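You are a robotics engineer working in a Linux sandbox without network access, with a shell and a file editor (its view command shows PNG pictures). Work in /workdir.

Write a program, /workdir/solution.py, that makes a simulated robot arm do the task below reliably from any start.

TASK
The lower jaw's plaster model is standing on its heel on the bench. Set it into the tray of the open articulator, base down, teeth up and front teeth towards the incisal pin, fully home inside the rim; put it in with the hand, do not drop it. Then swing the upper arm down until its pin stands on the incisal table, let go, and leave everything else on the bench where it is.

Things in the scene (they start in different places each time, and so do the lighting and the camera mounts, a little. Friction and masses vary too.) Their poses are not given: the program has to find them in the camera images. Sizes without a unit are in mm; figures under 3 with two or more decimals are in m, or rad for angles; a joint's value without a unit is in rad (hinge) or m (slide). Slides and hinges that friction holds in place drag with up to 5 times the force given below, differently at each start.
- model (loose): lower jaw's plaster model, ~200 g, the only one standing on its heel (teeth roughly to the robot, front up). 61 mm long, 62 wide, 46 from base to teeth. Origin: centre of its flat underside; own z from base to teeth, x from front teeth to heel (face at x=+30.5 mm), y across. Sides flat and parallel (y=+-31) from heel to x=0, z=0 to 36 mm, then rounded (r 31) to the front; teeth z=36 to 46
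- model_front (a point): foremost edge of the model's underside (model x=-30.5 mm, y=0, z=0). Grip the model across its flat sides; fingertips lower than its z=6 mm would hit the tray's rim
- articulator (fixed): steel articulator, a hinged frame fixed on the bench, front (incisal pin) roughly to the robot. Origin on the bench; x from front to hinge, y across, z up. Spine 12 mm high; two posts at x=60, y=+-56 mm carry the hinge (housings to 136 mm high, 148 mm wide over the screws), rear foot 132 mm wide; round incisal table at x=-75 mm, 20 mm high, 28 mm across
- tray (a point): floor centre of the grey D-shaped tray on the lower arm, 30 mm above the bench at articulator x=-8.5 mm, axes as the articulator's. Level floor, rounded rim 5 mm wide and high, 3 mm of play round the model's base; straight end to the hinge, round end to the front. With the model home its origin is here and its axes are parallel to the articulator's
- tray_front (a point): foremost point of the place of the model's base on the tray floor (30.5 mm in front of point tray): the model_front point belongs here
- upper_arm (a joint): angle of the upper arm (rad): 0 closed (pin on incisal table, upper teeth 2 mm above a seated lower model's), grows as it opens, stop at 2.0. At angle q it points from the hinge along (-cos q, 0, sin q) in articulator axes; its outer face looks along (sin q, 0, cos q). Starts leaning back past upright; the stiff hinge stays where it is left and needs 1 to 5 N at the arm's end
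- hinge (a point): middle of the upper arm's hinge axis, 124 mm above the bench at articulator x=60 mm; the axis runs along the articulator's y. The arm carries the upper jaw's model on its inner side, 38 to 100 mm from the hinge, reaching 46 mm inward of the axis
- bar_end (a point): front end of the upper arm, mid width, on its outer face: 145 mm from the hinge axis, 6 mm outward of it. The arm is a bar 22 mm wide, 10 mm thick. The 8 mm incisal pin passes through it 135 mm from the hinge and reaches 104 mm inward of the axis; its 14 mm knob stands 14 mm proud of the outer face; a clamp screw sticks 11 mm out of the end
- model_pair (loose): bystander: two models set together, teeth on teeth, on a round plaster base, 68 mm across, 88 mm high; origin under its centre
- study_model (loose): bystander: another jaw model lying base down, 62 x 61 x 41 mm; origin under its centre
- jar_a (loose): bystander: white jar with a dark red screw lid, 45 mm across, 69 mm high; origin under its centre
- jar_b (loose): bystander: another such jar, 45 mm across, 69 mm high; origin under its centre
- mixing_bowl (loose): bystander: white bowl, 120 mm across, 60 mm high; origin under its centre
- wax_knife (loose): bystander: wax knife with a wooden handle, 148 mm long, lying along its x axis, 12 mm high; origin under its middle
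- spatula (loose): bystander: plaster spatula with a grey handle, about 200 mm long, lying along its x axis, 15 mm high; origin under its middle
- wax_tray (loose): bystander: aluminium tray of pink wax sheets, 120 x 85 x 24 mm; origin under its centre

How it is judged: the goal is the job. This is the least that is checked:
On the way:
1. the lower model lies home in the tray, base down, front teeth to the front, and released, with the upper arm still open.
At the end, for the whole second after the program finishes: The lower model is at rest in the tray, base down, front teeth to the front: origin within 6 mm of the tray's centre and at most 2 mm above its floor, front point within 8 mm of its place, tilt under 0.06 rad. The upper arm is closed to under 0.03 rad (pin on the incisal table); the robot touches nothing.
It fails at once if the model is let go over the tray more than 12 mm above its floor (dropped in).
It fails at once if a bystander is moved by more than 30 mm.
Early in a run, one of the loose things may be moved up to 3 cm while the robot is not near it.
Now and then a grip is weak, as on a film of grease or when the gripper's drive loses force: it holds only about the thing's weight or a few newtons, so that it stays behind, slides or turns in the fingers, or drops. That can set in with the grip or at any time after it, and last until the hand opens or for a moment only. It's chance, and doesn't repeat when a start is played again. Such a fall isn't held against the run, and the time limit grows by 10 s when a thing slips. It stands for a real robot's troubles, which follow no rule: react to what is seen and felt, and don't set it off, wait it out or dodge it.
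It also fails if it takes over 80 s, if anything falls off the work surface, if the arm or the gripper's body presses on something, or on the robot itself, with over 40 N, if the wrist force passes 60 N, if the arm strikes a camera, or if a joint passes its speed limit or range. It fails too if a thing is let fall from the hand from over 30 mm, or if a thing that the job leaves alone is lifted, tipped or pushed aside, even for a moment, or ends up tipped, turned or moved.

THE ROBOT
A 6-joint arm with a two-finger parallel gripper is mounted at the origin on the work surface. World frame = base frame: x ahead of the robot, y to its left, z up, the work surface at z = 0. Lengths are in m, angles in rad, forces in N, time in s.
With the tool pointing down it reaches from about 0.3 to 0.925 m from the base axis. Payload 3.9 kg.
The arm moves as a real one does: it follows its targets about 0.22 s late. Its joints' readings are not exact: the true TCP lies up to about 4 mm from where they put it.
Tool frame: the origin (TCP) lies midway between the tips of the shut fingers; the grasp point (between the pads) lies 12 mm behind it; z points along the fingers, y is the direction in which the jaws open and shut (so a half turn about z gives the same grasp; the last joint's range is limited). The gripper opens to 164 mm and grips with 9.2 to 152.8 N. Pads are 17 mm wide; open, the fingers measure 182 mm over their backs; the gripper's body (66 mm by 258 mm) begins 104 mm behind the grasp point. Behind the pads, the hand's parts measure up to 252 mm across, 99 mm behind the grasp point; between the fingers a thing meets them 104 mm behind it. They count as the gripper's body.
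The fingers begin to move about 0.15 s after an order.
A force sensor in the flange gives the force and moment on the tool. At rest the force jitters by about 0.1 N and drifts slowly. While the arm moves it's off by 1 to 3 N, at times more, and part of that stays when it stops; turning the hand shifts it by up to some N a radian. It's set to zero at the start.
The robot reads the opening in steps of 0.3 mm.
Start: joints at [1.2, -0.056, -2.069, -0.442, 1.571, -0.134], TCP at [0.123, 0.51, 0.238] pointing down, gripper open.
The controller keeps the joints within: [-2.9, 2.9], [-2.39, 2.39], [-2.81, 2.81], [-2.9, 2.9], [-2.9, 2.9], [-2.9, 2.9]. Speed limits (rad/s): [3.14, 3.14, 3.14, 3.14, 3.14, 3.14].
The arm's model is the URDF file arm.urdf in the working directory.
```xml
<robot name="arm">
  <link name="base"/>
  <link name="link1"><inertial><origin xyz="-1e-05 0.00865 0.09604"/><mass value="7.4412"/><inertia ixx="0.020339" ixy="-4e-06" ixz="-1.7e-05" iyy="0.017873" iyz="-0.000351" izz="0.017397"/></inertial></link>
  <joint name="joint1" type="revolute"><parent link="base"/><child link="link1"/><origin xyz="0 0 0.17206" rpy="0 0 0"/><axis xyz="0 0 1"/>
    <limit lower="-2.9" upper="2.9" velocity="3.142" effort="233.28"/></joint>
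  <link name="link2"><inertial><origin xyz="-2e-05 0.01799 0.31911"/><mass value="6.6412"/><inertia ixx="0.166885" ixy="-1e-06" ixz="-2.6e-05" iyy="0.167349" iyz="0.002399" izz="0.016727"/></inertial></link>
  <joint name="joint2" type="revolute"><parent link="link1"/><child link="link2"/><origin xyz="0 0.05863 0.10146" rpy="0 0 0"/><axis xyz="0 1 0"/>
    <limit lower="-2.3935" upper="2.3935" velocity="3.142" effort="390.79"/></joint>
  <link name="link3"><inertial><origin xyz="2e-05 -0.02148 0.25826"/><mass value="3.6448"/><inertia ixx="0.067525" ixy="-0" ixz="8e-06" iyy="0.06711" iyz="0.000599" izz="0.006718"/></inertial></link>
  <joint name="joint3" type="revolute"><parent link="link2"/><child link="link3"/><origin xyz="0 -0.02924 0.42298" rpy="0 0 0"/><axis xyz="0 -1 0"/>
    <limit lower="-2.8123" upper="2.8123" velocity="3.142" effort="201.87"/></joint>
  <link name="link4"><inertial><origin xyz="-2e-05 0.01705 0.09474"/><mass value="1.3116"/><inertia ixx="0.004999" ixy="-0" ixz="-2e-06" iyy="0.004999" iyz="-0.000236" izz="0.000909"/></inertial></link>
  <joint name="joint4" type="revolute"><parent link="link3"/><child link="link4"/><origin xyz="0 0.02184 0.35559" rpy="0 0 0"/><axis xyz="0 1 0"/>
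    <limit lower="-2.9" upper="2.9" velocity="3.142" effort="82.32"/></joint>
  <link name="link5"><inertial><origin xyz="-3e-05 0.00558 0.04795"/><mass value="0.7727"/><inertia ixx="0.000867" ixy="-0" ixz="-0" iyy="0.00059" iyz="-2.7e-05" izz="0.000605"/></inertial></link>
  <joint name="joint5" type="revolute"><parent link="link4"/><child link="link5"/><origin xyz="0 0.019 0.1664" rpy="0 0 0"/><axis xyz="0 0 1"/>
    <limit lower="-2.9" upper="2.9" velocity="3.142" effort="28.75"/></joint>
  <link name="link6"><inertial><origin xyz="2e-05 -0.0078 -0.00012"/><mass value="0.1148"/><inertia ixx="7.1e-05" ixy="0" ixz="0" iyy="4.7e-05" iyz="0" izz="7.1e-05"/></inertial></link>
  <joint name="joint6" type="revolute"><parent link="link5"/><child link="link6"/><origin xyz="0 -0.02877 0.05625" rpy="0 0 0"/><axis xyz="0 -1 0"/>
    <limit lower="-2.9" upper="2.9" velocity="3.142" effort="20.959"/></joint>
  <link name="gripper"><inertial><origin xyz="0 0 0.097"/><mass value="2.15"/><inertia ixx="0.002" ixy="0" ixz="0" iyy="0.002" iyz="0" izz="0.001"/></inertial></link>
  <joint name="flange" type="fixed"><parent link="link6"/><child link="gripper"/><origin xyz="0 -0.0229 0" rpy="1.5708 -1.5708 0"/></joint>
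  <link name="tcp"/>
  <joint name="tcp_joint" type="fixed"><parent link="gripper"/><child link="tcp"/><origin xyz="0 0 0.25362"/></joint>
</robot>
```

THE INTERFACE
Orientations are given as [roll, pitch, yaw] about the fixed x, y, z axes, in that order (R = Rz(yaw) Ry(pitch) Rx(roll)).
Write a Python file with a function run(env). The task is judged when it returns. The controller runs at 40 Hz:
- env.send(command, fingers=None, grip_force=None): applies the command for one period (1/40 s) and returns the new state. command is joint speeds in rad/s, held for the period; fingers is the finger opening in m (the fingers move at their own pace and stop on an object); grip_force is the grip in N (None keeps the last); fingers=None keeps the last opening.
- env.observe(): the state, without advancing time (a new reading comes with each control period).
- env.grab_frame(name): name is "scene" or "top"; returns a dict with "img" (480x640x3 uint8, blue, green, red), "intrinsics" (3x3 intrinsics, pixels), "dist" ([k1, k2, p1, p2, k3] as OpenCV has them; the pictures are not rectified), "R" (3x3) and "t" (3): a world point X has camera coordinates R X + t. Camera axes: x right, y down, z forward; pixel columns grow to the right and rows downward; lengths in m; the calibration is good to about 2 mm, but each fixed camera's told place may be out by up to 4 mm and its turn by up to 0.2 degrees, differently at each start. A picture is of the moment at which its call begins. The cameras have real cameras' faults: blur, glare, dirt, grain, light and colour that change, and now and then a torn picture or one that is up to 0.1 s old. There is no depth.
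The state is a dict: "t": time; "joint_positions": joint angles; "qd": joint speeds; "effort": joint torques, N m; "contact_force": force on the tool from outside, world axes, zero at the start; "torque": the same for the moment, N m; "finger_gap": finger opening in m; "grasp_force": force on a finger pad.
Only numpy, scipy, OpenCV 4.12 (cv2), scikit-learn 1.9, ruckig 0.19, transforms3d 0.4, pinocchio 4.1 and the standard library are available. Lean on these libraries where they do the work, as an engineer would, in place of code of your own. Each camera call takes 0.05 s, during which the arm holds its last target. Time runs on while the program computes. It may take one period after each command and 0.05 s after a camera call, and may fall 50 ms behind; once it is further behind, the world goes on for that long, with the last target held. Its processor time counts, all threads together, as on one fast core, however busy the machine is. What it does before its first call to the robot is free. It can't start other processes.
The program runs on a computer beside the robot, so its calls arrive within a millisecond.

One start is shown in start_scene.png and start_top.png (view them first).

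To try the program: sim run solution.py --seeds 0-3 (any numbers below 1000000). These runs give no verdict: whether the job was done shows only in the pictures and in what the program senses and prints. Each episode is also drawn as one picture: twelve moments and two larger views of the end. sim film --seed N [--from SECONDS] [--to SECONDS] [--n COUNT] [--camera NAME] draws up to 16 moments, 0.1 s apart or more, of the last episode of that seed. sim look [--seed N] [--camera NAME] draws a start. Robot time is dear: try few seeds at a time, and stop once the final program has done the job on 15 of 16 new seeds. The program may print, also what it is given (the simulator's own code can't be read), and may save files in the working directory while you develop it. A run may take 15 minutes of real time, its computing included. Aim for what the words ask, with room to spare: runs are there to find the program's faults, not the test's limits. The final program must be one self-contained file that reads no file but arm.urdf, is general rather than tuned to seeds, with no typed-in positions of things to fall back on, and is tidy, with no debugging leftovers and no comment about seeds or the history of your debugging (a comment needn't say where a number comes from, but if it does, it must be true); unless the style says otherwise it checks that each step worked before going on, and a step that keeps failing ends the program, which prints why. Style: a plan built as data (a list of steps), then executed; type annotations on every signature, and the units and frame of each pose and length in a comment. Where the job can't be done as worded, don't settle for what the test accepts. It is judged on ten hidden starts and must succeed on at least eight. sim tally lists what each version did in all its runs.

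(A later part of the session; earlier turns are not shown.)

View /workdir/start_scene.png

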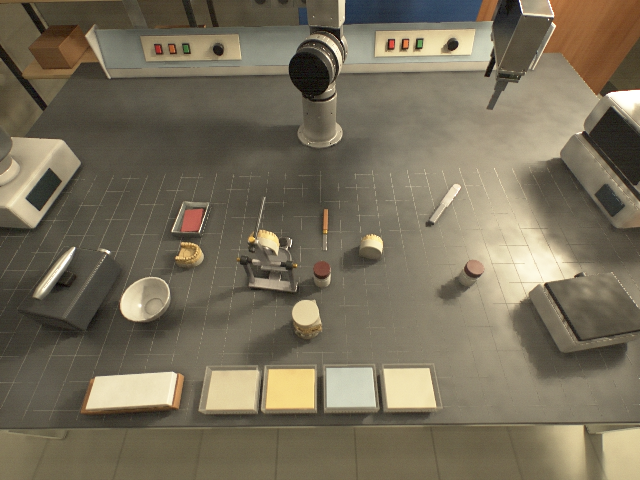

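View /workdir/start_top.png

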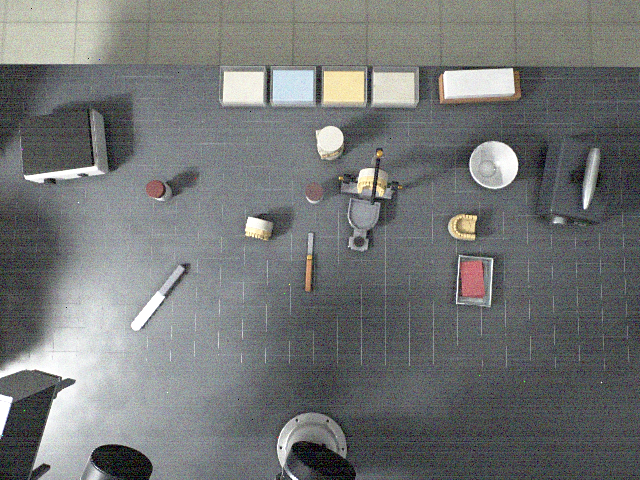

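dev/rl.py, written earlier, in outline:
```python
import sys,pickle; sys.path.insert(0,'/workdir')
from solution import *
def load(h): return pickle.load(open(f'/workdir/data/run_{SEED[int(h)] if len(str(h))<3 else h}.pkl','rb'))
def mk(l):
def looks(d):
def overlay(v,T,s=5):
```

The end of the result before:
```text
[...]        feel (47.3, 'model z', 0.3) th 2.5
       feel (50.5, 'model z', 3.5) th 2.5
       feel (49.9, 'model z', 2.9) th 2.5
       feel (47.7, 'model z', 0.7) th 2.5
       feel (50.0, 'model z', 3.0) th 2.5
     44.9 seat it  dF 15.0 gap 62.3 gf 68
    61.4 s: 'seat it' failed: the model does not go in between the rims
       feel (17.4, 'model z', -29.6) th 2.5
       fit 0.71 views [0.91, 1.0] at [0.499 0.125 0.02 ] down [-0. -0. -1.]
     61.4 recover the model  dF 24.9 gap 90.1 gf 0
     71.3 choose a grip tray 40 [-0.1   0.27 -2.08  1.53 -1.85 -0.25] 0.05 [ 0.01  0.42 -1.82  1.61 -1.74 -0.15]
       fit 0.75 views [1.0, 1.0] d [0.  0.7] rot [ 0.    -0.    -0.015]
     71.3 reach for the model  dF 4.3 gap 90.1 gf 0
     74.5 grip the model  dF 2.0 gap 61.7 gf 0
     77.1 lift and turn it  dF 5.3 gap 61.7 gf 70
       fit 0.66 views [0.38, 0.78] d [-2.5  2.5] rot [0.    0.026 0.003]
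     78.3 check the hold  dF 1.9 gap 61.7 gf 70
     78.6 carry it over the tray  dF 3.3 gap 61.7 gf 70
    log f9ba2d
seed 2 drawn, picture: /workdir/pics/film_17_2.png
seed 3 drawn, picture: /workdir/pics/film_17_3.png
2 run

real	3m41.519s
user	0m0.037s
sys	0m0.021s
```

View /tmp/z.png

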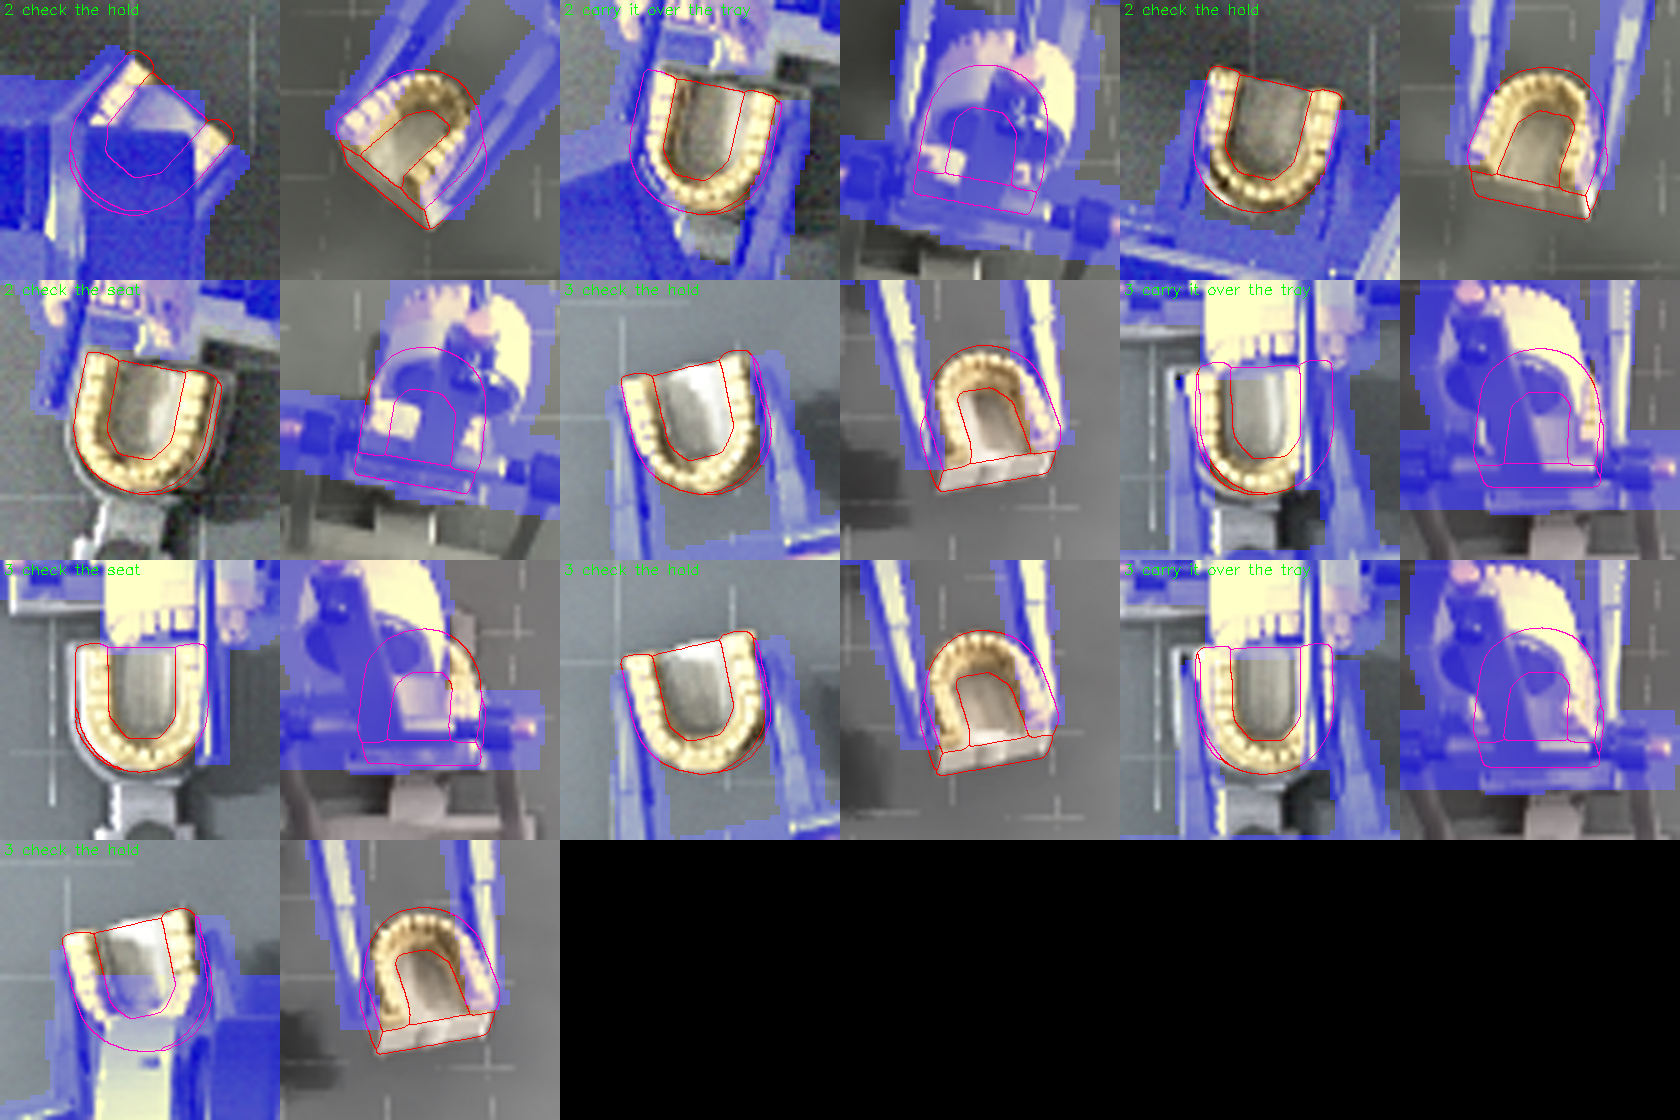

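```bash
cd /workdir; cat > dev/t5.py <<'E'
import sys; sys.path.insert(0,'dev')
from rl import *
A=Arm()
def show(h,t0,t1,n=2):
    L=[l for l in load(h)['L'] if t0<=l[1]<=t1]; z=np.r_[L[0][4],L[0][5]]
    for l in L[::n]:
        T=A.tool(l[3]);ax=T[:3,2];c=np.r_[l[4],l[5]]-z;f=ax*(c[:3]@ax)+np.cross(c[3:],ax)/.2536
        print(l[0][:8],round(l[1],2),(A.tool(l[2])[:3,3]*1e3).round(1),(T[:3,3]*1e3).round(1),c[:3].round(1),f.round(1),round(l[6]*1e3,1))
if __name__=='__main__':
  for a in sys.argv[1:]: h,t0,t1,n=a.split(','); show(h,float(t0),float(t1),int(n)); print()
E
python3 dev/t5.py 2,39.8,41.9,2 3,18.9,23.3,3 2,49,55.6,5
cat > dev/t6.py <<'E'
import sys; sys.path.insert(0,'dev')
from rl import *
O=[]
for i in range(12):
    d=pickle.load(open(f'data/s{i}.pkl','rb'))
    V={c:View(d[c][:3],np.zeros(2)) for c in CAMERAS};A,sh=find_articulator(V);v=View(d['top'],sh['top'])
    c=np.round(v.project(apply(A,[0,0,.05]))).astype(int)-48;s=5
    im=crop(v.image,c,96);im=(im-np.percentile(im,1))/(np.percentile(im,99)-np.percentile(im,1))*255
    im=cv2.resize(im,None,fx=s,fy=s,interpolation=cv2.INTER_CUBIC).clip(0,255).astype(np.uint8)
    px=lambda p:np.round(((v.project(apply(A,p))-c+.5)*s-.5)*16).astype(np.int32)
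    o=outline(.0325,-.008)+[-.0085,0,0];o[[0,-1],0]+=.008
    cv2.polylines(im,[px(o)],True,(0,0,255),1,cv2.LINE_AA,4)
    a=np.linspace(0,6.3,30);cv2.polylines(im,[px(INCISAL_TABLE+.014*np.c_[np.cos(a),np.sin(a),0*a])],True,(0,0,255),1,cv2.LINE_AA,4)
    for p in px(HINGE_SCREWS): cv2.circle(im,tuple(p.tolist()),40,(255,0,0),-1,cv2.LINE_AA,4)
    O.append(im)
sheet(O,4)
E
python3 dev/t6.py
```

View /tmp/z.png

```text
seat it 39.81 [563.5 139.7  53.6] [564.2 140.2  54.2] [0. 0. 0.] [ 0.  0. -0.] 61.4
seat it 39.86 [563.5 139.7  53.2] [564.1 140.1  54.2] [-0.2  0.1 -0.3] [ 0.  -0.1 -0. ] 61.4
seat it 39.91 [563.5 139.7  52.9] [564.1 140.   54.1] [-0.1 -0.3 -0.3] [ 0.1 -0.  -0.1] 61.4
seat it 39.96 [563.5 139.7  52.5] [564.1 140.   54.1] [-0.1 -0.1  0.2] [-0.2  0.   0.2] 61.4
seat it 40.01 [563.5 139.7  52.2] [564.2 140.   54. ] [ 0.1 -0.  -0.2] [ 0.1  0.  -0.1] 61.4
seat it 40.06 [563.5 139.7  51.8] [564.2 140.   53.9] [-0.2 -0.  -0.2] [-0.  0. -0.] 61.4
seat it 40.11 [563.5 139.7  51.5] [564.3 140.   53.9] [ 0.1  0.  -0.3] [ 0.3 -0.  -0.1] 61.4
seat it 40.16 [563.5 139.7  51.1] [564.4 140.   53.7] [ 0.3 -0.8  0.1] [ 0.3 -0.  -0.1] 61.4
seat it 40.21 [563.5 139.7  50.8] [564.4 140.   53.3] [ 0.2 -0.7 -0.3] [ 0.4 -0.1 -0.3] 61.4
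seat it 40.26 [563.5 139.7  50.4] [564.3 140.   52.9] [ 0.3 -0.7  0.4] [ 0.1  0.1 -0. ] 61.4
seat it 40.31 [563.5 139.7  50.1] [564.3 140.   52.4] [ 0.8 -0.1 -0.2] [ 0.5 -0.1 -0.5] 61.4
seat it 40.36 [563.5 139.7  49.7] [564.2 140.   52. ] [ 0.3 -0.1 -0.2] [ 0.3 -0.1 -0.3] 61.4
seat it 40.41 [563.5 139.7  49.4] [564.2 139.9  51.5] [ 0.5 -0.2 -0.2] [ 0.4 -0.1 -0.3] 61.4
seat it 40.46 [563.5 139.7  49. ] [564.2 139.9  51.1] [ 0.5  0.1 -0.3] [ 0.4 -0.1 -0.4] 61.4
seat it 40.51 [563.5 139.7  48.7] [564.1 139.9  50.7] [ 0.  -0.4 -0.3] [ 0.2  0.  -0.2] 61.4
seat it 40.56 [563.5 139.7  48.3] [564.1 139.9  50.3] [ 0.1 -0.4 -0.2] [ 0.2  0.  -0.2] 61.4
seat it 40.61 [563.5 139.7  48. ] [564.1 139.9  49.9] [-0.1 -0.1 -0.1] [0.1 0.  0. ] 61.4
seat it 40.66 [563.5 139.7  47.6] [564.1 139.9  49.6] [ 0.3  0.6 -0.2] [0.5 0.2 0.1] 61.4
seat it 40.71 [563.5 139.7  47.3] [564.2 140.   49.2] [0.3 0.8 0.8] [0.3 0.8 0.7] 61.4
seat it 40.76 [563.5 139.7  46.9] [564.3 140.1  48.9] [0.5 1.7 0.8] [0.4 1.2 0.8] 61.4
seat it 40.81 [563.5 139.7  46.6] [564.3 140.2  48.6] [0.7 1.8 0.6] [0.8 1.6 0.7] 61.4
seat it 40.86 [563.5 139.7  46.2] [564.3 140.3  48.2] [1.  1.6 0.7] [1.  2.  0.6] 61.4
seat it 40.91 [563.5 139.7  45.9] [564.3 140.3  47.8] [1.3 2.5 0.6] [1.3 2.3 0.6] 61.4
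seat it 40.96 [563.5 139.7  45.5] [564.3 140.3  47.5] [1.7 2.4 0.6] [1.6 2.4 0.5] 61.4
seat it 41.01 [563.5 139.7  45.2] [564.3 140.3  47.1] [1.5 2.5 1.2] [1.3 2.7 0.9] 61.4
seat it 41.06 [563.5 139.7  44.8] [564.3 140.3  46.8] [1.6 2.7 0.9] [1.6 2.8 0.8] 61.4
seat it 41.11 [563.5 139.7  44.5] [564.3 140.3  46.4] [1.6 2.4 1.1] [1.6 3.1 0.9] 61.4
seat it 41.16 [563.5 139.7  44.1] [564.3 140.3  46.1] [1.8 2.9 1.4] [1.6 3.2 1.1] 61.4
seat it 41.21 [563.5 139.7  45.2] [564.3 140.3  45.9] [-2.2  4.3 10.7] [-2.1  4.4 10.8] 61.4
let go 41.26 [563.5 139.7  45.2] [564.4 140.2  45.9] [-2.6  4.6 12.5] [-2.8  4.3 12.3] 61.4
let go 41.31 [563.5 139.7  45.2] [564.4 140.2  45.9] [-2.3  4.4 11.2] [-2.4  4.1 11.2] 61.4
let go 41.36 [563.5 139.7  45.2] [564.4 140.2  45.9] [-2.5  4.4 10.9] [-2.3  4.  11.2] 61.4
let go 41.41 [563.5 139.7  45.2] [564.2 139.9  45.7] [-0.1 -0.5  2.4] [ 0.  -0.   2.4] 64.8
let go 41.46 [563.5 139.7  45.2] [564.  139.7  45.6] [ 0.4 -0.3  1.9] [ 0.5 -0.1  2. ] 70.9
let go 41.51 [563.5 139.7  45.2] [564.  139.7  45.5] [ 0.5 -0.2  2.3] [ 0.4 -0.1  2.1] 77.8
let go 41.56 [563.5 139.7  45.2] [564.  139.7  45.5] [ 0.4 -0.3  2.2] [ 0.4 -0.1  2.1] 84.8
let go 41.61 [563.5 139.7  45.2] [564.  139.7  45.5] [ 0.3 -0.   2. ] [ 0.4 -0.1  2.1] 88.1
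let go 41.66 [563.5 139.7  45.2] [564.  139.7  45.5] [ 0.3 -0.3  2.3] [ 0.3 -0.   2.2] 89.2
let go 41.71 [563.4 139.8  45.3] [564.  139.7  45.5] [ 0.3 -0.2  2.4] [ 0.2 -0.   2.3] 89.8
let go 41.76 [562.7 139.9  45.9] [564.  139.7  45.5] [ 0.6 -0.3  2.5] [ 0.4 -0.   2.2] 89.8
let go 41.81 [560.7 140.3  47.6] [564.  139.7  45.5] [ 0.6 -0.6  2.3] [ 0.6 -0.1  2. ] 90.1
let go 41.86 [557.4 141.   50.4] [563.8 139.6  45.5] [ 0.4 -0.1  1.8] [ 0.5 -0.   1.9] 90.1

seat it 18.9 [ 555.6 -154.    58.8] [ 555.4 -153.4   56.5] [0. 0. 0.] [0. 0. 0.] 61.7
seat it 18.98 [ 555.7 -156.8   58.8] [ 555.3 -153.3   57.3] [-0.6  0.2 -0.2] [-0.3 -0.   0.2] 61.7
seat it 19.05 [ 555.8 -160.5   58.8] [ 555.6 -154.    58. ] [-0.4  0.8 -0.8] [-0.   0.2 -0.1] 61.7
seat it 19.12 [ 555.9 -163.1   58.8] [ 556.1 -155.9   59. ] [-0.6  0.7 -0.2] [-0.3  0.1  0.3] 61.7
seat it 19.2 [ 555.9 -163.5   58.8] [ 556.3 -158.6   59.3] [-0.  -0.1 -0.7] [ 0.3 -0.1 -0.1] 61.7
seat it 19.27 [ 555.9 -163.5   58.8] [ 556.4 -160.9   59.4] [-0.7 -0.1  0.3] [-0.6 -0.4  0.3] 61.7
seat it 19.35 [ 555.9 -163.5   58.8] [ 556.4 -162.4   59.3] [-0.8 -0.2  0.1] [-0.6 -0.3  0.4] 61.7
seat it 19.43 [ 555.9 -163.5   58.8] [ 556.4 -163.1   59.3] [-0.8 -0.2  0.3] [-0.8 -0.2  0.4] 61.7
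seat it 19.5 [ 555.9 -163.5   58.8] [ 556.4 -163.5   59.2] [-0.6 -0.3 -0.2] [-0.3 -0.1  0.2] 61.7
seat it 19.57 [ 555.9 -163.5   58.3] [ 556.3 -163.7   59.2] [-0.4  0.  -0.4] [-0.1 -0.1  0.1] 61.7
seat it 19.65 [ 555.9 -163.5   57.7] [ 556.3 -163.7   59.1] [-0.  -0.   0.1] [-0.  -0.1  0. ] 61.7
seat it 19.73 [ 555.9 -163.5   57.2] [ 556.2 -163.7   58.8] [-0.3  0.4  0. ] [-0.2  0.   0.1] 61.7
seat it 19.8 [ 555.9 -163.5   56.7] [ 556.2 -163.7   58.4] [-0.4  0.2 -0.2] [-0.2  0.   0.1] 61.7
seat it 19.88 [ 555.9 -163.5   56.2] [ 556.4 -163.9   58.1] [0.4 0.7 0.1] [ 0.3 -0.  -0.1] 61.7
seat it 19.95 [ 555.9 -163.5   55.6] [ 556.6 -164.1   57.7] [-0.4  0.7  0.1] [-0.3 -0.   0.2] 61.7
seat it 20.02 [ 555.9 -163.5   55.1] [ 556.8 -164.3   57.3] [-0.3  0.8  0.5] [-0.4 -0.1  0.3] 61.7
seat it 20.1 [ 555.9 -163.5   54.6] [ 556.8 -164.3   56.8] [-0.3  0.1 -0.4] [-0. -0.  0.] 61.7
seat it 20.18 [ 555.9 -163.5   54.1] [ 556.7 -164.2   56.1] [-0.6  0.2 -0.3] [-0.3 -0.   0.2] 61.7
seat it 20.25 [ 555.9 -163.5   53.5] [ 556.6 -164.1   55.5] [-0.7 -0.1 -0.2] [-0.4 -0.1  0.3] 61.7
seat it 20.32 [ 555.9 -163.5   53. ] [ 556.6 -164.    55.1] [-1.  -0.6  3.7] [-0.9 -0.7  3.8] 61.7
seat it 20.4 [ 555.9 -163.5   54.4] [ 556.8 -164.2   54.8] [-0.4 -1.4  3.8] [-0.1 -1.7  4.4] 61.7
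seat it 20.48 [ 555.9 -163.5   56.1] [ 556.8 -164.3   54.8] [-0.1 -1.6  3.5] [ 0.3 -1.8  4.2] 61.7
seat it 20.55 [ 555.9 -163.5   58.3] [ 556.8 -164.3   54.8] [ 0.9 -2.4  3.1] [ 1.3 -2.8  3.8] 61.7
seat it 20.62 [ 555.9 -163.5   58.8] [ 556.3 -163.9   55.3] [ 0.5 -1.5  0.4] [ 1.1 -1.6  1.3] 61.7
seat it 20.7 [ 556.1 -163.5   58.8] [ 555.5 -163.2   56.2] [-1.3  0.2  0.1] [-1.1  0.1  0.5] 61.7
seat it 20.77 [ 557.7 -163.4   58.8] [ 555.4 -163.1   57. ] [-1.2  0.1 -0.3] [-0.8  0.   0.4] 61.7
seat it 20.85 [ 559.6 -163.4   58.8] [ 555.9 -163.4   57.9] [-0.8 -0.2 -0.2] [-0.6 -0.1  0.3] 61.7
seat it 20.93 [ 559.9 -163.3   58.8] [ 557.2 -163.7   58.5] [ 0.6  0.1 -0.3] [ 0.6 -0.1 -0.4] 61.7
seat it 21.0 [ 559.9 -163.3   58.8] [ 558.5 -164.    59.2] [-0.2  0.5 -0.3] [ 0.  -0.1  0.1] 61.7
seat it 21.07 [ 559.9 -163.3   58.8] [ 559.4 -164.    59.6] [-0.6  0.2 -0.1] [-0.3 -0.1  0.3] 61.7
seat it 21.15 [ 559.9 -163.3   58.8] [ 559.9 -163.9   59.6] [-0.6  0.1 -0.4] [-0.3 -0.   0.2] 61.7
seat it 21.23 [ 559.9 -163.3   58.4] [ 560.1 -163.9   59.5] [-0.8  0.5  0.2] [-0.7 -0.   0.4] 61.7
seat it 21.3 [ 559.9 -163.3   57.9] [ 560.2 -163.8   59.4] [-0.7 -0.1  0. ] [-0.6 -0.1  0.4] 61.7
seat it 21.38 [ 559.9 -163.3   57.4] [ 560.2 -163.6   59. ] [-0.6 -0.4 -0.1] [-0.4 -0.1  0.3] 61.7
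seat it 21.45 [ 559.9 -163.3   56.9] [ 560.1 -163.6   58.6] [-0.6  0.1  0. ] [-0.5  0.   0.2] 61.7
seat it 21.52 [ 559.9 -163.3   56.3] [ 560.3 -163.7   58.3] [-0.1 -0.2 -0.3] [ 0. -0. -0.] 61.7
seat it 21.6 [ 559.9 -163.3   55.8] [ 560.5 -163.9   57.9] [-0.9  0.2 -0. ] [-0.6 -0.2  0.3] 61.7
seat it 21.68 [ 559.9 -163.3   55.3] [ 560.7 -164.1   57.4] [-0.8  0.1 -0. ] [-0.6 -0.   0.3] 61.7
seat it 21.75 [ 559.9 -163.3   54.8] [ 560.8 -164.2   57. ] [-0.6  0.2  0.3] [-0.5 -0.   0.4] 61.7
seat it 21.82 [ 559.9 -163.3   54.2] [ 560.7 -164.1   56.4] [-0.3 -0.1  0.3] [-0.3 -0.1  0.2] 61.7
seat it 21.9 [ 559.9 -163.3   53.7] [ 560.6 -164.    55.7] [-0.1  0.4 -0.2] [ 0.  -0.  -0.1] 61.7
seat it 21.98 [ 559.9 -163.3   53.2] [ 560.5 -163.9   55.2] [-0.3  0.3  0.1] [-0.2 -0.   0.2] 61.7
seat it 22.05 [ 559.9 -163.3   52.7] [ 560.5 -163.9   54.6] [-0.1 -0.5  0.8] [ 0.1 -1.   1.1] 61.7
seat it 22.12 [ 559.9 -163.3   52.1] [ 560.6 -164.1   54.1] [-0.  -1.7  0.8] [ 0.2 -1.7  1.2] 61.7
seat it 22.2 [ 559.9 -163.3   51.6] [ 560.6 -164.2   53.6] [-0.4 -1.9  1.2] [-0.2 -2.5  1.6] 61.7
seat it 22.27 [ 559.9 -163.3   51.1] [ 560.6 -164.3   53. ] [-0.5 -2.9  1.5] [-0.3 -3.2  1.8] 61.7
seat it 22.35 [ 559.9 -163.3   50.6] [ 560.6 -164.3   52.5] [-0.8 -3.2  2.4] [-0.9 -3.9  2.3] 61.7
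seat it 22.43 [ 559.9 -163.3   50. ] [ 560.6 -164.3   51.9] [-0.7 -3.7  2.2] [-0.6 -4.3  2.4] 61.7
seat it 22.5 [ 559.9 -163.3   49.5] [ 560.5 -164.3   51.4] [-0.4 -4.4  2.3] [-0.3 -4.8  2.4] 61.7
seat it 22.57 [ 559.9 -163.3   50.4] [ 560.6 -164.3   51. ] [-5.8 -6.3 12. ] [-5.5 -5.9 12.5] 61.7
let go 22.65 [ 559.9 -163.3   50.4] [ 560.6 -164.3   51. ] [-8.7 -7.8 15.8] [-8.5 -6.7 16.1] 61.7
let go 22.73 [ 559.9 -163.3   50.4] [ 560.6 -164.3   51. ] [-8.7 -7.4 15.2] [-8.2 -6.6 16. ] 61.7
let go 22.8 [ 559.9 -163.3   50.4] [ 560.4 -163.5   50.7] [-0.5  0.4  1.9] [-0.2  0.1  2.3] 67.6
let go 22.88 [ 559.9 -163.3   50.4] [ 560.3 -163.3   50.7] [-0.3  0.6  1.9] [-0.  -0.1  2.3] 77.8
let go 22.95 [ 559.9 -163.3   50.4] [ 560.3 -163.3   50.7] [-0.4  0.5  2.2] [-0.2 -0.   2.4] 87.0
let go 23.02 [ 559.9 -163.3   50.4] [ 560.3 -163.3   50.7] [-0.6  0.5  1.9] [-0.3 -0.1  2.4] 89.2
let go 23.1 [ 559.5 -163.4   50.6] [ 560.3 -163.3   50.7] [-0.7  0.6  2.1] [-0.4 -0.   2.6] 89.8
let go 23.18 [ 556.6 -163.5   52.3] [ 560.3 -163.3   50.7] [-0.8  0.4  1.8] [-0.4 -0.1  2.5] 90.1
let go 23.25 [ 550.4 -163.7   55.9] [ 559.7 -163.3   50.7] [0.5 0.7 1.4] [0.7 0.  1.8] 90.1

swing th 49.01 [675.1 121.7 222.9] [686.5 119.  216.9] [0. 0. 0.] [0. 0. 0.] 0.6
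swing th 49.13 [666.8 123.4 226.8] [680.1 120.5 221. ] [ 0.6  0.6 -0.4] [-0.   0.1 -0.4] 0.6
swing th 49.26 [658.4 125.1 230.1] [672.5 122.3 225. ] [ 0.1 -0.1  0.4] [-0.1  0.1  0.4] 0.6
swing th 49.38 [649.8 126.8 232.7] [664.3 123.9 228.2] [ 6.2 -1.1 -6.3] [ 5.7 -0.1 -6.3] 0.6
swing th 49.51 [641.4 128.5 234.6] [655.8 125.6 231.1] [ 6.6 -1.2 -6.4] [ 5.8 -0.5 -6.4] 0.6
swing th 49.63 [633.5 130.1 235.9] [647.4 127.3 233.5] [ 6.9 -0.5 -6.2] [ 6.4 -0.6 -6.2] 0.6
swing th 49.76 [625.5 131.7 236.6] [639.1 128.9 235. ] [ 7.1  0.5 -6.3] [ 7.   0.  -6.3] 0.6
swing th 49.88 [617.6 133.3 236.8] [630.8 130.5 236. ] [ 7.4 -0.6 -6.3] [ 7.3 -0.1 -6.3] 0.6
swing th 50.01 [609.7 134.9 236.4] [622.9 132.1 236.5] [ 7.9 -1.4 -7.3] [ 7.8 -0.3 -7.3] 0.6
swing th 50.13 [601.9 136.5 235.4] [615.  133.7 236.5] [ 8.3 -0.3 -8.2] [ 8.3 -0.4 -8.2] 0.6
swing th 50.26 [594.1 138.1 233.9] [607.1 135.2 235.9] [ 8.6 -0.9 -8. ] [ 8.9 -0.5 -8. ] 0.6
swing th 50.38 [586.5 139.6 231.8] [599.3 136.8 234.7] [ 9.2 -0.6 -8.5] [ 9.6 -0.5 -8.5] 0.6
swing th 50.51 [579.  141.1 229.1] [591.7 138.3 233. ] [10.8 -0.6 -9.5] [10.6 -0.4 -9.5] 0.6
swing th 50.63 [571.6 142.6 225.9] [584.1 139.9 230.7] [ 11.4  -1.  -10.8] [ 11.8  -0.1 -10.8] 0.6
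swing th 50.76 [564.5 144.1 222.1] [576.7 141.4 227.8] [ 13.    0.6 -12.3] [ 13.4   0.3 -12.3] 0.6
swing th 50.88 [557.6 145.4 217.8] [569.6 142.8 224.5] [ 14.2   0.5 -13.1] [ 15.1   0.5 -13.1] 0.6
swing th 51.01 [551.  146.8 212.9] [562.8 144.3 220.7] [ 15.   -0.1 -12.7] [ 16.1   0.6 -12.7] 0.6
swing th 51.13 [544.7 148.1 207.5] [556.3 145.7 216.5] [ 16.3   0.3 -11.7] [ 16.3   0.3 -11.7] 0.6
swing th 51.26 [538.8 149.3 201.6] [550.2 147.  212.3] [ 9.9 -0.7 -2.6] [10.  -1.3 -2.6] 0.6
swing th 51.38 [534.  150.2 196.1] [544.4 148.2 207.2] [11.1 -1.8 -1. ] [11.  -1.3 -1. ] 0.6
swing th 51.51 [529.5 151.1 190.4] [539.3 149.2 202. ] [10.2 -1.4 -0.5] [10.9 -1.7 -0.5] 0.6
swing th 51.63 [525.4 152.  184.3] [534.6 150.2 196.5] [ 8.6 -2.4  2.8] [ 9.8 -1.8  2.8] 0.6
swing th 51.76 [521.7 152.7 178. ] [530.3 151.1 190.8] [ 8.8 -1.4  2.1] [ 9.6 -1.8  2.1] 0.6
swing th 51.88 [518.4 153.4 171.4] [526.6 151.9 185.4] [ 8.6 -1.   3.4] [ 9.3 -2.   3.4] 0.6
swing th 52.01 [515.5 154.  164.6] [523.1 152.7 179.2] [ 8.8 -1.6  3.8] [ 9.1 -2.   3.8] 0.6
swing th 52.13 [513.1 154.5 157.7] [520.  153.3 172.6] [ 9.7 -2.3  4.5] [ 8.6 -2.   4.5] 0.6
swing th 52.26 [511.3 154.8 151.1] [517.4 153.9 165.8] [ 8.1 -1.4  4.3] [ 8.4 -2.1  4.3] 0.6
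swing th 52.38 [510.2 155.  146.3] [515.3 154.4 159.1] [ 7.6 -1.7  4.4] [ 8.1 -1.9  4.4] 0.6
swing th 52.51 [509.7 155.1 143.2] [513.7 154.7 153.5] [ 7.4 -1.9  5. ] [ 7.7 -1.8  5. ] 0.6
swing th 52.63 [509.4 155.2 141.9] [512.8 154.9 149.3] [ 6.7 -1.5  5.4] [ 7.5 -1.7  5.4] 0.6
swing th 52.76 [509.4 155.2 141.8] [512.3 155.  146.9] [ 6.9 -2.4  5.2] [ 7.6 -1.7  5.2] 0.6
swing th 52.88 [509.4 155.2 141.8] [512.1 155.  145.9] [ 6.9 -2.5  5.5] [ 7.5 -1.9  5.5] 0.6
swing th 53.01 [509.4 155.2 141.5] [512.1 155.1 145.5] [ 6.8 -2.6  5.6] [ 7.5 -2.   5.6] 0.6
swing th 53.13 [509.4 155.2 140.7] [512.  155.1 145.3] [ 6.7 -2.   6.3] [ 7.  -1.9  6.3] 0.6
swing th 53.26 [509.4 155.2 140. ] [512.  155.1 144.7] [ 5.9 -1.7  5.6] [ 6.5 -1.6  5.6] 0.6
swing th 53.38 [509.4 155.2 139.2] [511.9 155.1 143.9] [ 5.4 -1.2  5.7] [ 5.8 -1.4  5.7] 0.6
swing th 53.51 [509.4 155.2 138.5] [511.8 155.1 143.1] [ 5.  -1.3  5.4] [ 5.2 -1.2  5.4] 0.6
swing th 53.63 [509.4 155.2 137.7] [511.7 155.1 142.3] [ 3.9 -0.6  5.7] [ 4.5 -1.   5.7] 0.6
swing th 53.76 [509.4 155.2 137. ] [511.6 155.1 141.5] [ 4.2 -0.6  6.4] [ 3.9 -0.8  6.4] 0.6
swing th 53.88 [509.4 155.2 136.2] [511.5 155.2 140.6] [ 3.7 -0.7  6.7] [ 3.3 -0.7  6.7] 0.6
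swing th 54.01 [509.4 155.2 135.5] [511.4 155.2 139.8] [ 3.2 -0.5  6.8] [ 2.8 -0.5  6.7] 0.6
swing th 54.13 [509.4 155.2 134.7] [511.3 155.2 139. ] [ 2.3 -1.1  6.9] [ 2.4 -0.6  6.9] 0.6
swing th 54.26 [509.4 155.2 134. ] [511.3 155.2 138.2] [ 2.  -1.   6.8] [ 1.9 -0.6  6.8] 0.6
swing th 54.38 [509.4 155.2 133.2] [511.2 155.2 137.4] [ 1.5 -0.8  6.6] [ 1.5 -0.6  6.6] 0.6
swing th 54.51 [509.4 155.2 132.5] [511.1 155.3 136.6] [ 1.7 -0.7  6.9] [ 1.2 -0.6  6.9] 0.6
swing th 54.63 [509.4 155.2 131.7] [511.1 155.3 135.8] [ 1.6 -0.8  6.9] [ 0.7 -0.6  6.9] 0.6
swing th 54.76 [509.4 155.2 131. ] [511.  155.3 135. ] [ 0.3 -0.9  7. ] [ 0.4 -0.6  7. ] 0.6
swing th 54.88 [509.4 155.2 130.2] [511.  155.3 134.2] [ 0.  -0.7  6.9] [ 0.2 -0.5  6.9] 0.6
swing th 55.01 [509.4 155.2 129.5] [510.9 155.3 133.4] [-0.4 -1.1  7.2] [-0.1 -0.6  7.2] 0.6
swing th 55.13 [509.4 155.2 128.7] [510.9 155.3 132.6] [-0.4 -0.9  7.3] [-0.4 -0.7  7.3] 0.6
swing th 55.26 [509.4 155.2 128. ] [510.9 155.3 132. ] [-10.2  -2.7  19.7] [-10.9  -2.9  19.7] 0.6
check it 55.38 [509.4 155.2 130.2] [510.9 155.4 132. ] [-16.9  -4.9  28.1] [-18.2  -5.3  28.1] 0.6
check it 55.51 [509.4 155.2 140.1] [510.7 155.3 132.1] [ 3.5 -0.9  3.6] [ 3.  -0.7  3.6] 0.6
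```

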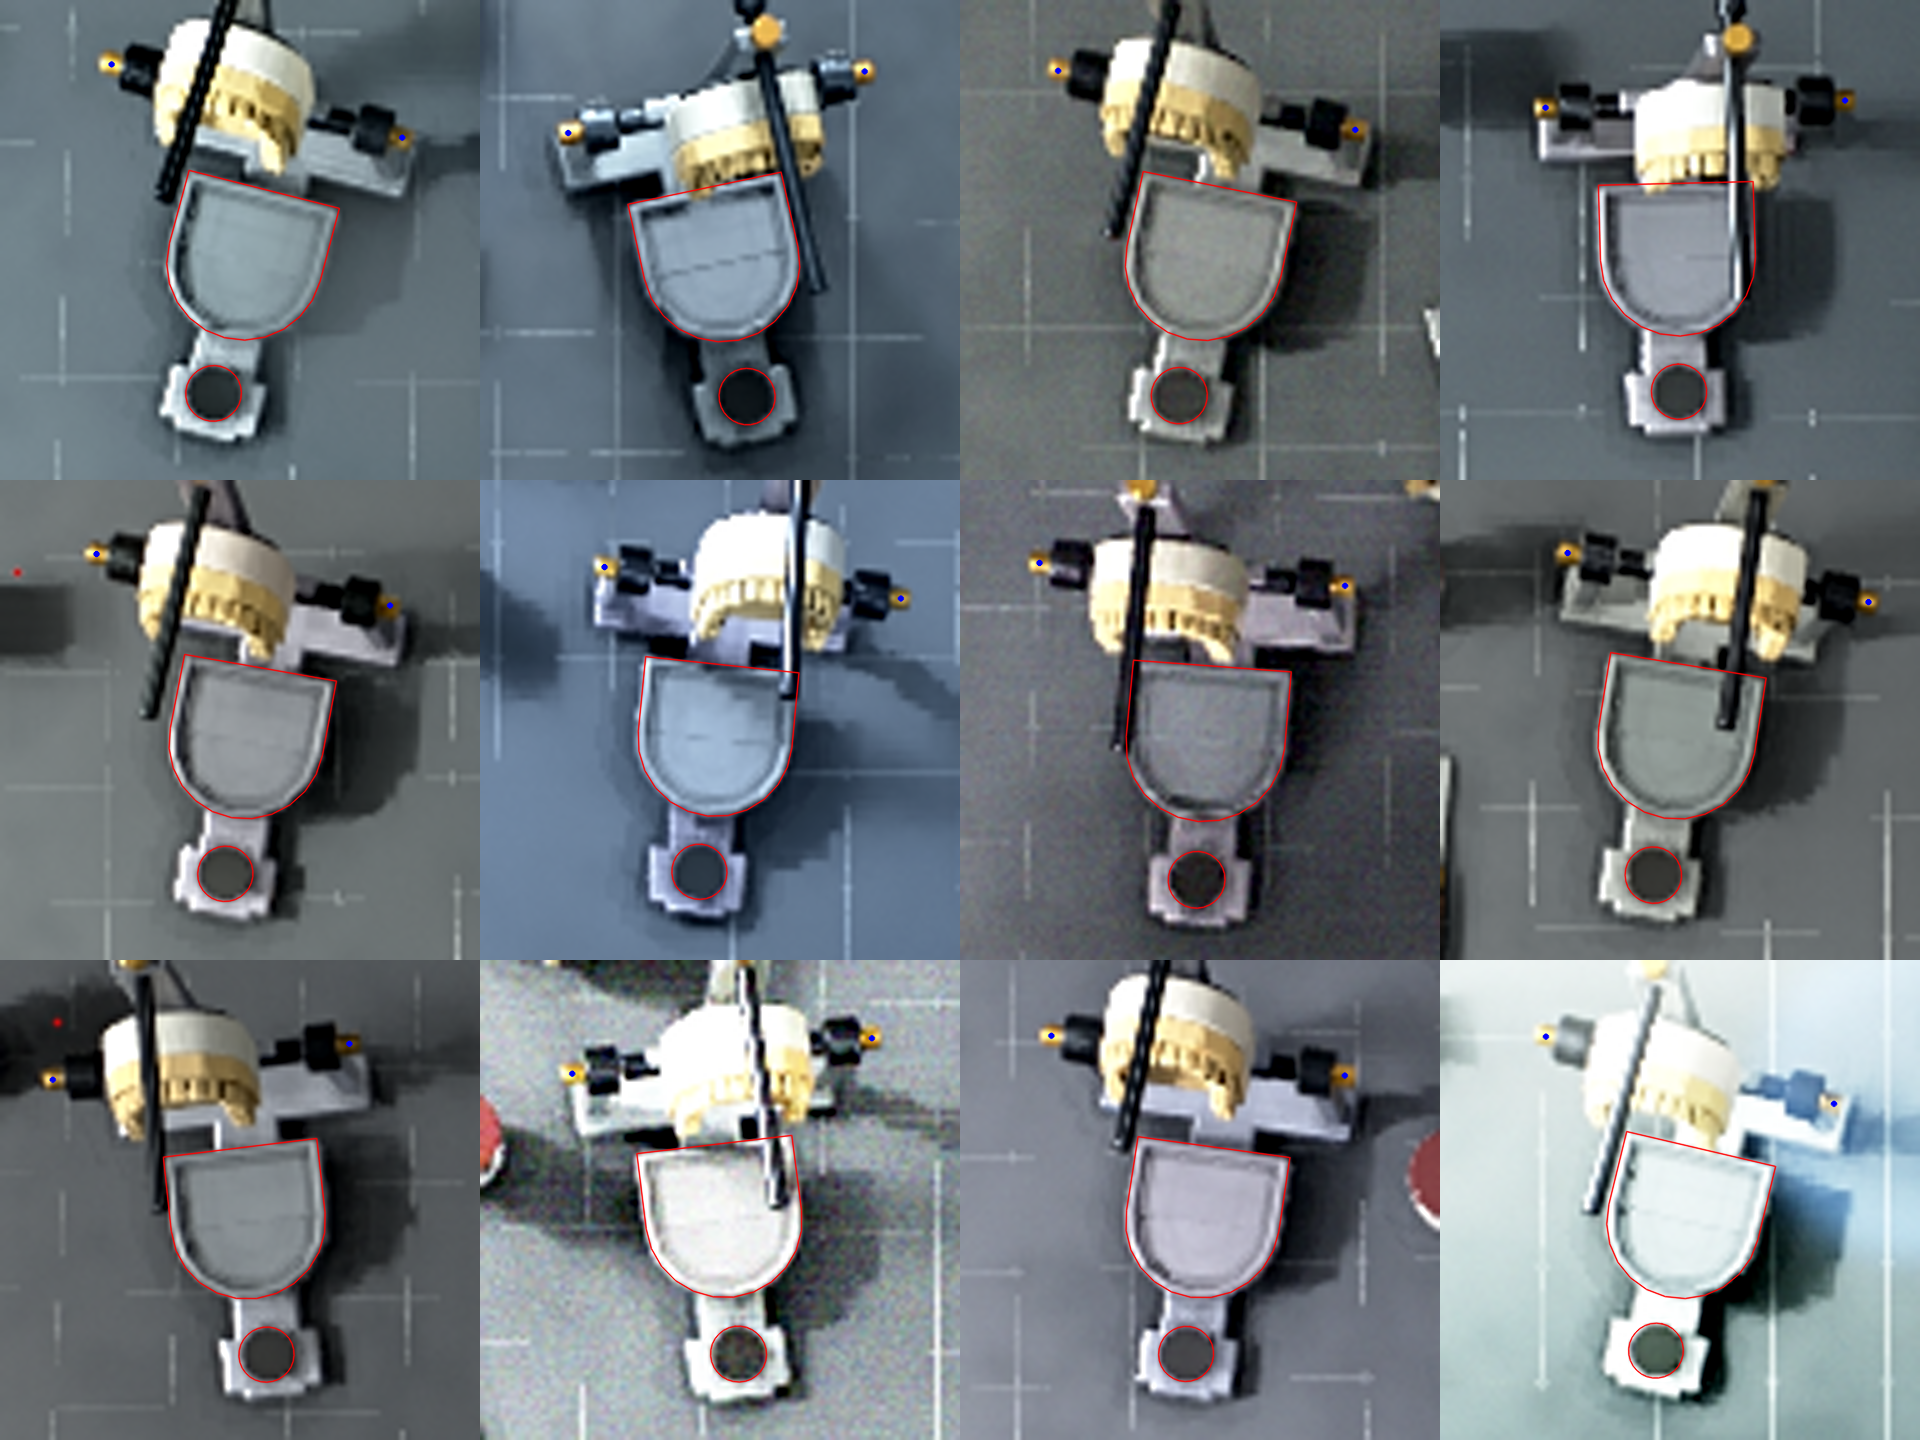

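```bash
cd /workdir; cat > dev/p_y.py <<'E'

import pickle
def run(env):
    j=Job(Robot(env)); r=j.robot
    for f in (find_the_articulator,survey_the_bench,choose_a_grip,reach_for_the_model,grip_the_model,lift_and_turn): f(j)
    r.swing(raised(FOLDED,r.target)); out=[]
    for tilt,roll,p in ((90,0,(.80,0,.52)),(50,0,(.76,0,.46)),(75,1.4,(.78,0,.50))):
        M=pose(p,np.radians(60-tilt)*EY); T=M@j.transfer.grip.tool; q=r.solve_near(T,np.r_[0,.2,-1.4,1.5,-1.57,r.target[5] if not out else out[0][2][5]])
        if q is None: continue
        q[5]+=roll
        r.swing(q,1.5,3); r.settle(); r.wait(.2)
        out.append(({c:[env.grab_frame(c) for _ in range(2)] for c in CAMERAS},r.tool(r.joints)@np.linalg.inv(j.transfer.grip.tool),q))
        pickle.dump(out,open('/workdir/data/close.pkl','wb'))
    r.swing(raised(FOLDED,j.transfer.turned)); r.swing(j.transfer.turned); j.way_back=[]; free_the_hand(j)
E
cat solution.py dev/p_y.py > dev/y.py; sim run dev/y.py --seeds 1; python3 - <<'E'
import sys; sys.path.insert(0,'dev')
from rl import *
O=[]
for d,M,q in pickle.load(open('data/close.pkl','rb')):
    for c,n in (('scene',130),('top',70)):
        v=View(d[c],np.zeros(2));O.append(cv2.resize(crop(v.image,np.round(v.project(apply(M,MODEL_CENTRE))).astype(int)-n//2,n),(600,600),interpolation=cv2.INTER_CUBIC).clip(0,255).astype(np.uint8))
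O=O[::2]+O[1::2]
l,V=list(looks(load(2)))[-1];A=load(2)['A']
for v in V.values():
    p=v.project(apply(A@bar_frame(0),CLAMP_SCREW));c=np.round(p).astype(int)-40
    im=cv2.resize(crop(v.image,c,80),(600,600),interpolation=cv2.INTER_CUBIC).clip(0,255).astype(np.uint8);cv2.circle(im,tuple(((p-c+.5)*7.5).astype(int).tolist()),3,(255,0,0),-1);O.append(im)
sheet(O,3)
E
```

View /tmp/z.png

```text
seed 1: ran (28.69 s, 0.74 s of it while the program computed)
  peaks (forces smoothed over 0.04 s; joint_speed as a share of its limit): {'wrist_N': 16.95, 'joint_speed': 0.7}
seed 1 drawn, picture: /workdir/pics/film_18_1.png
1 run
```

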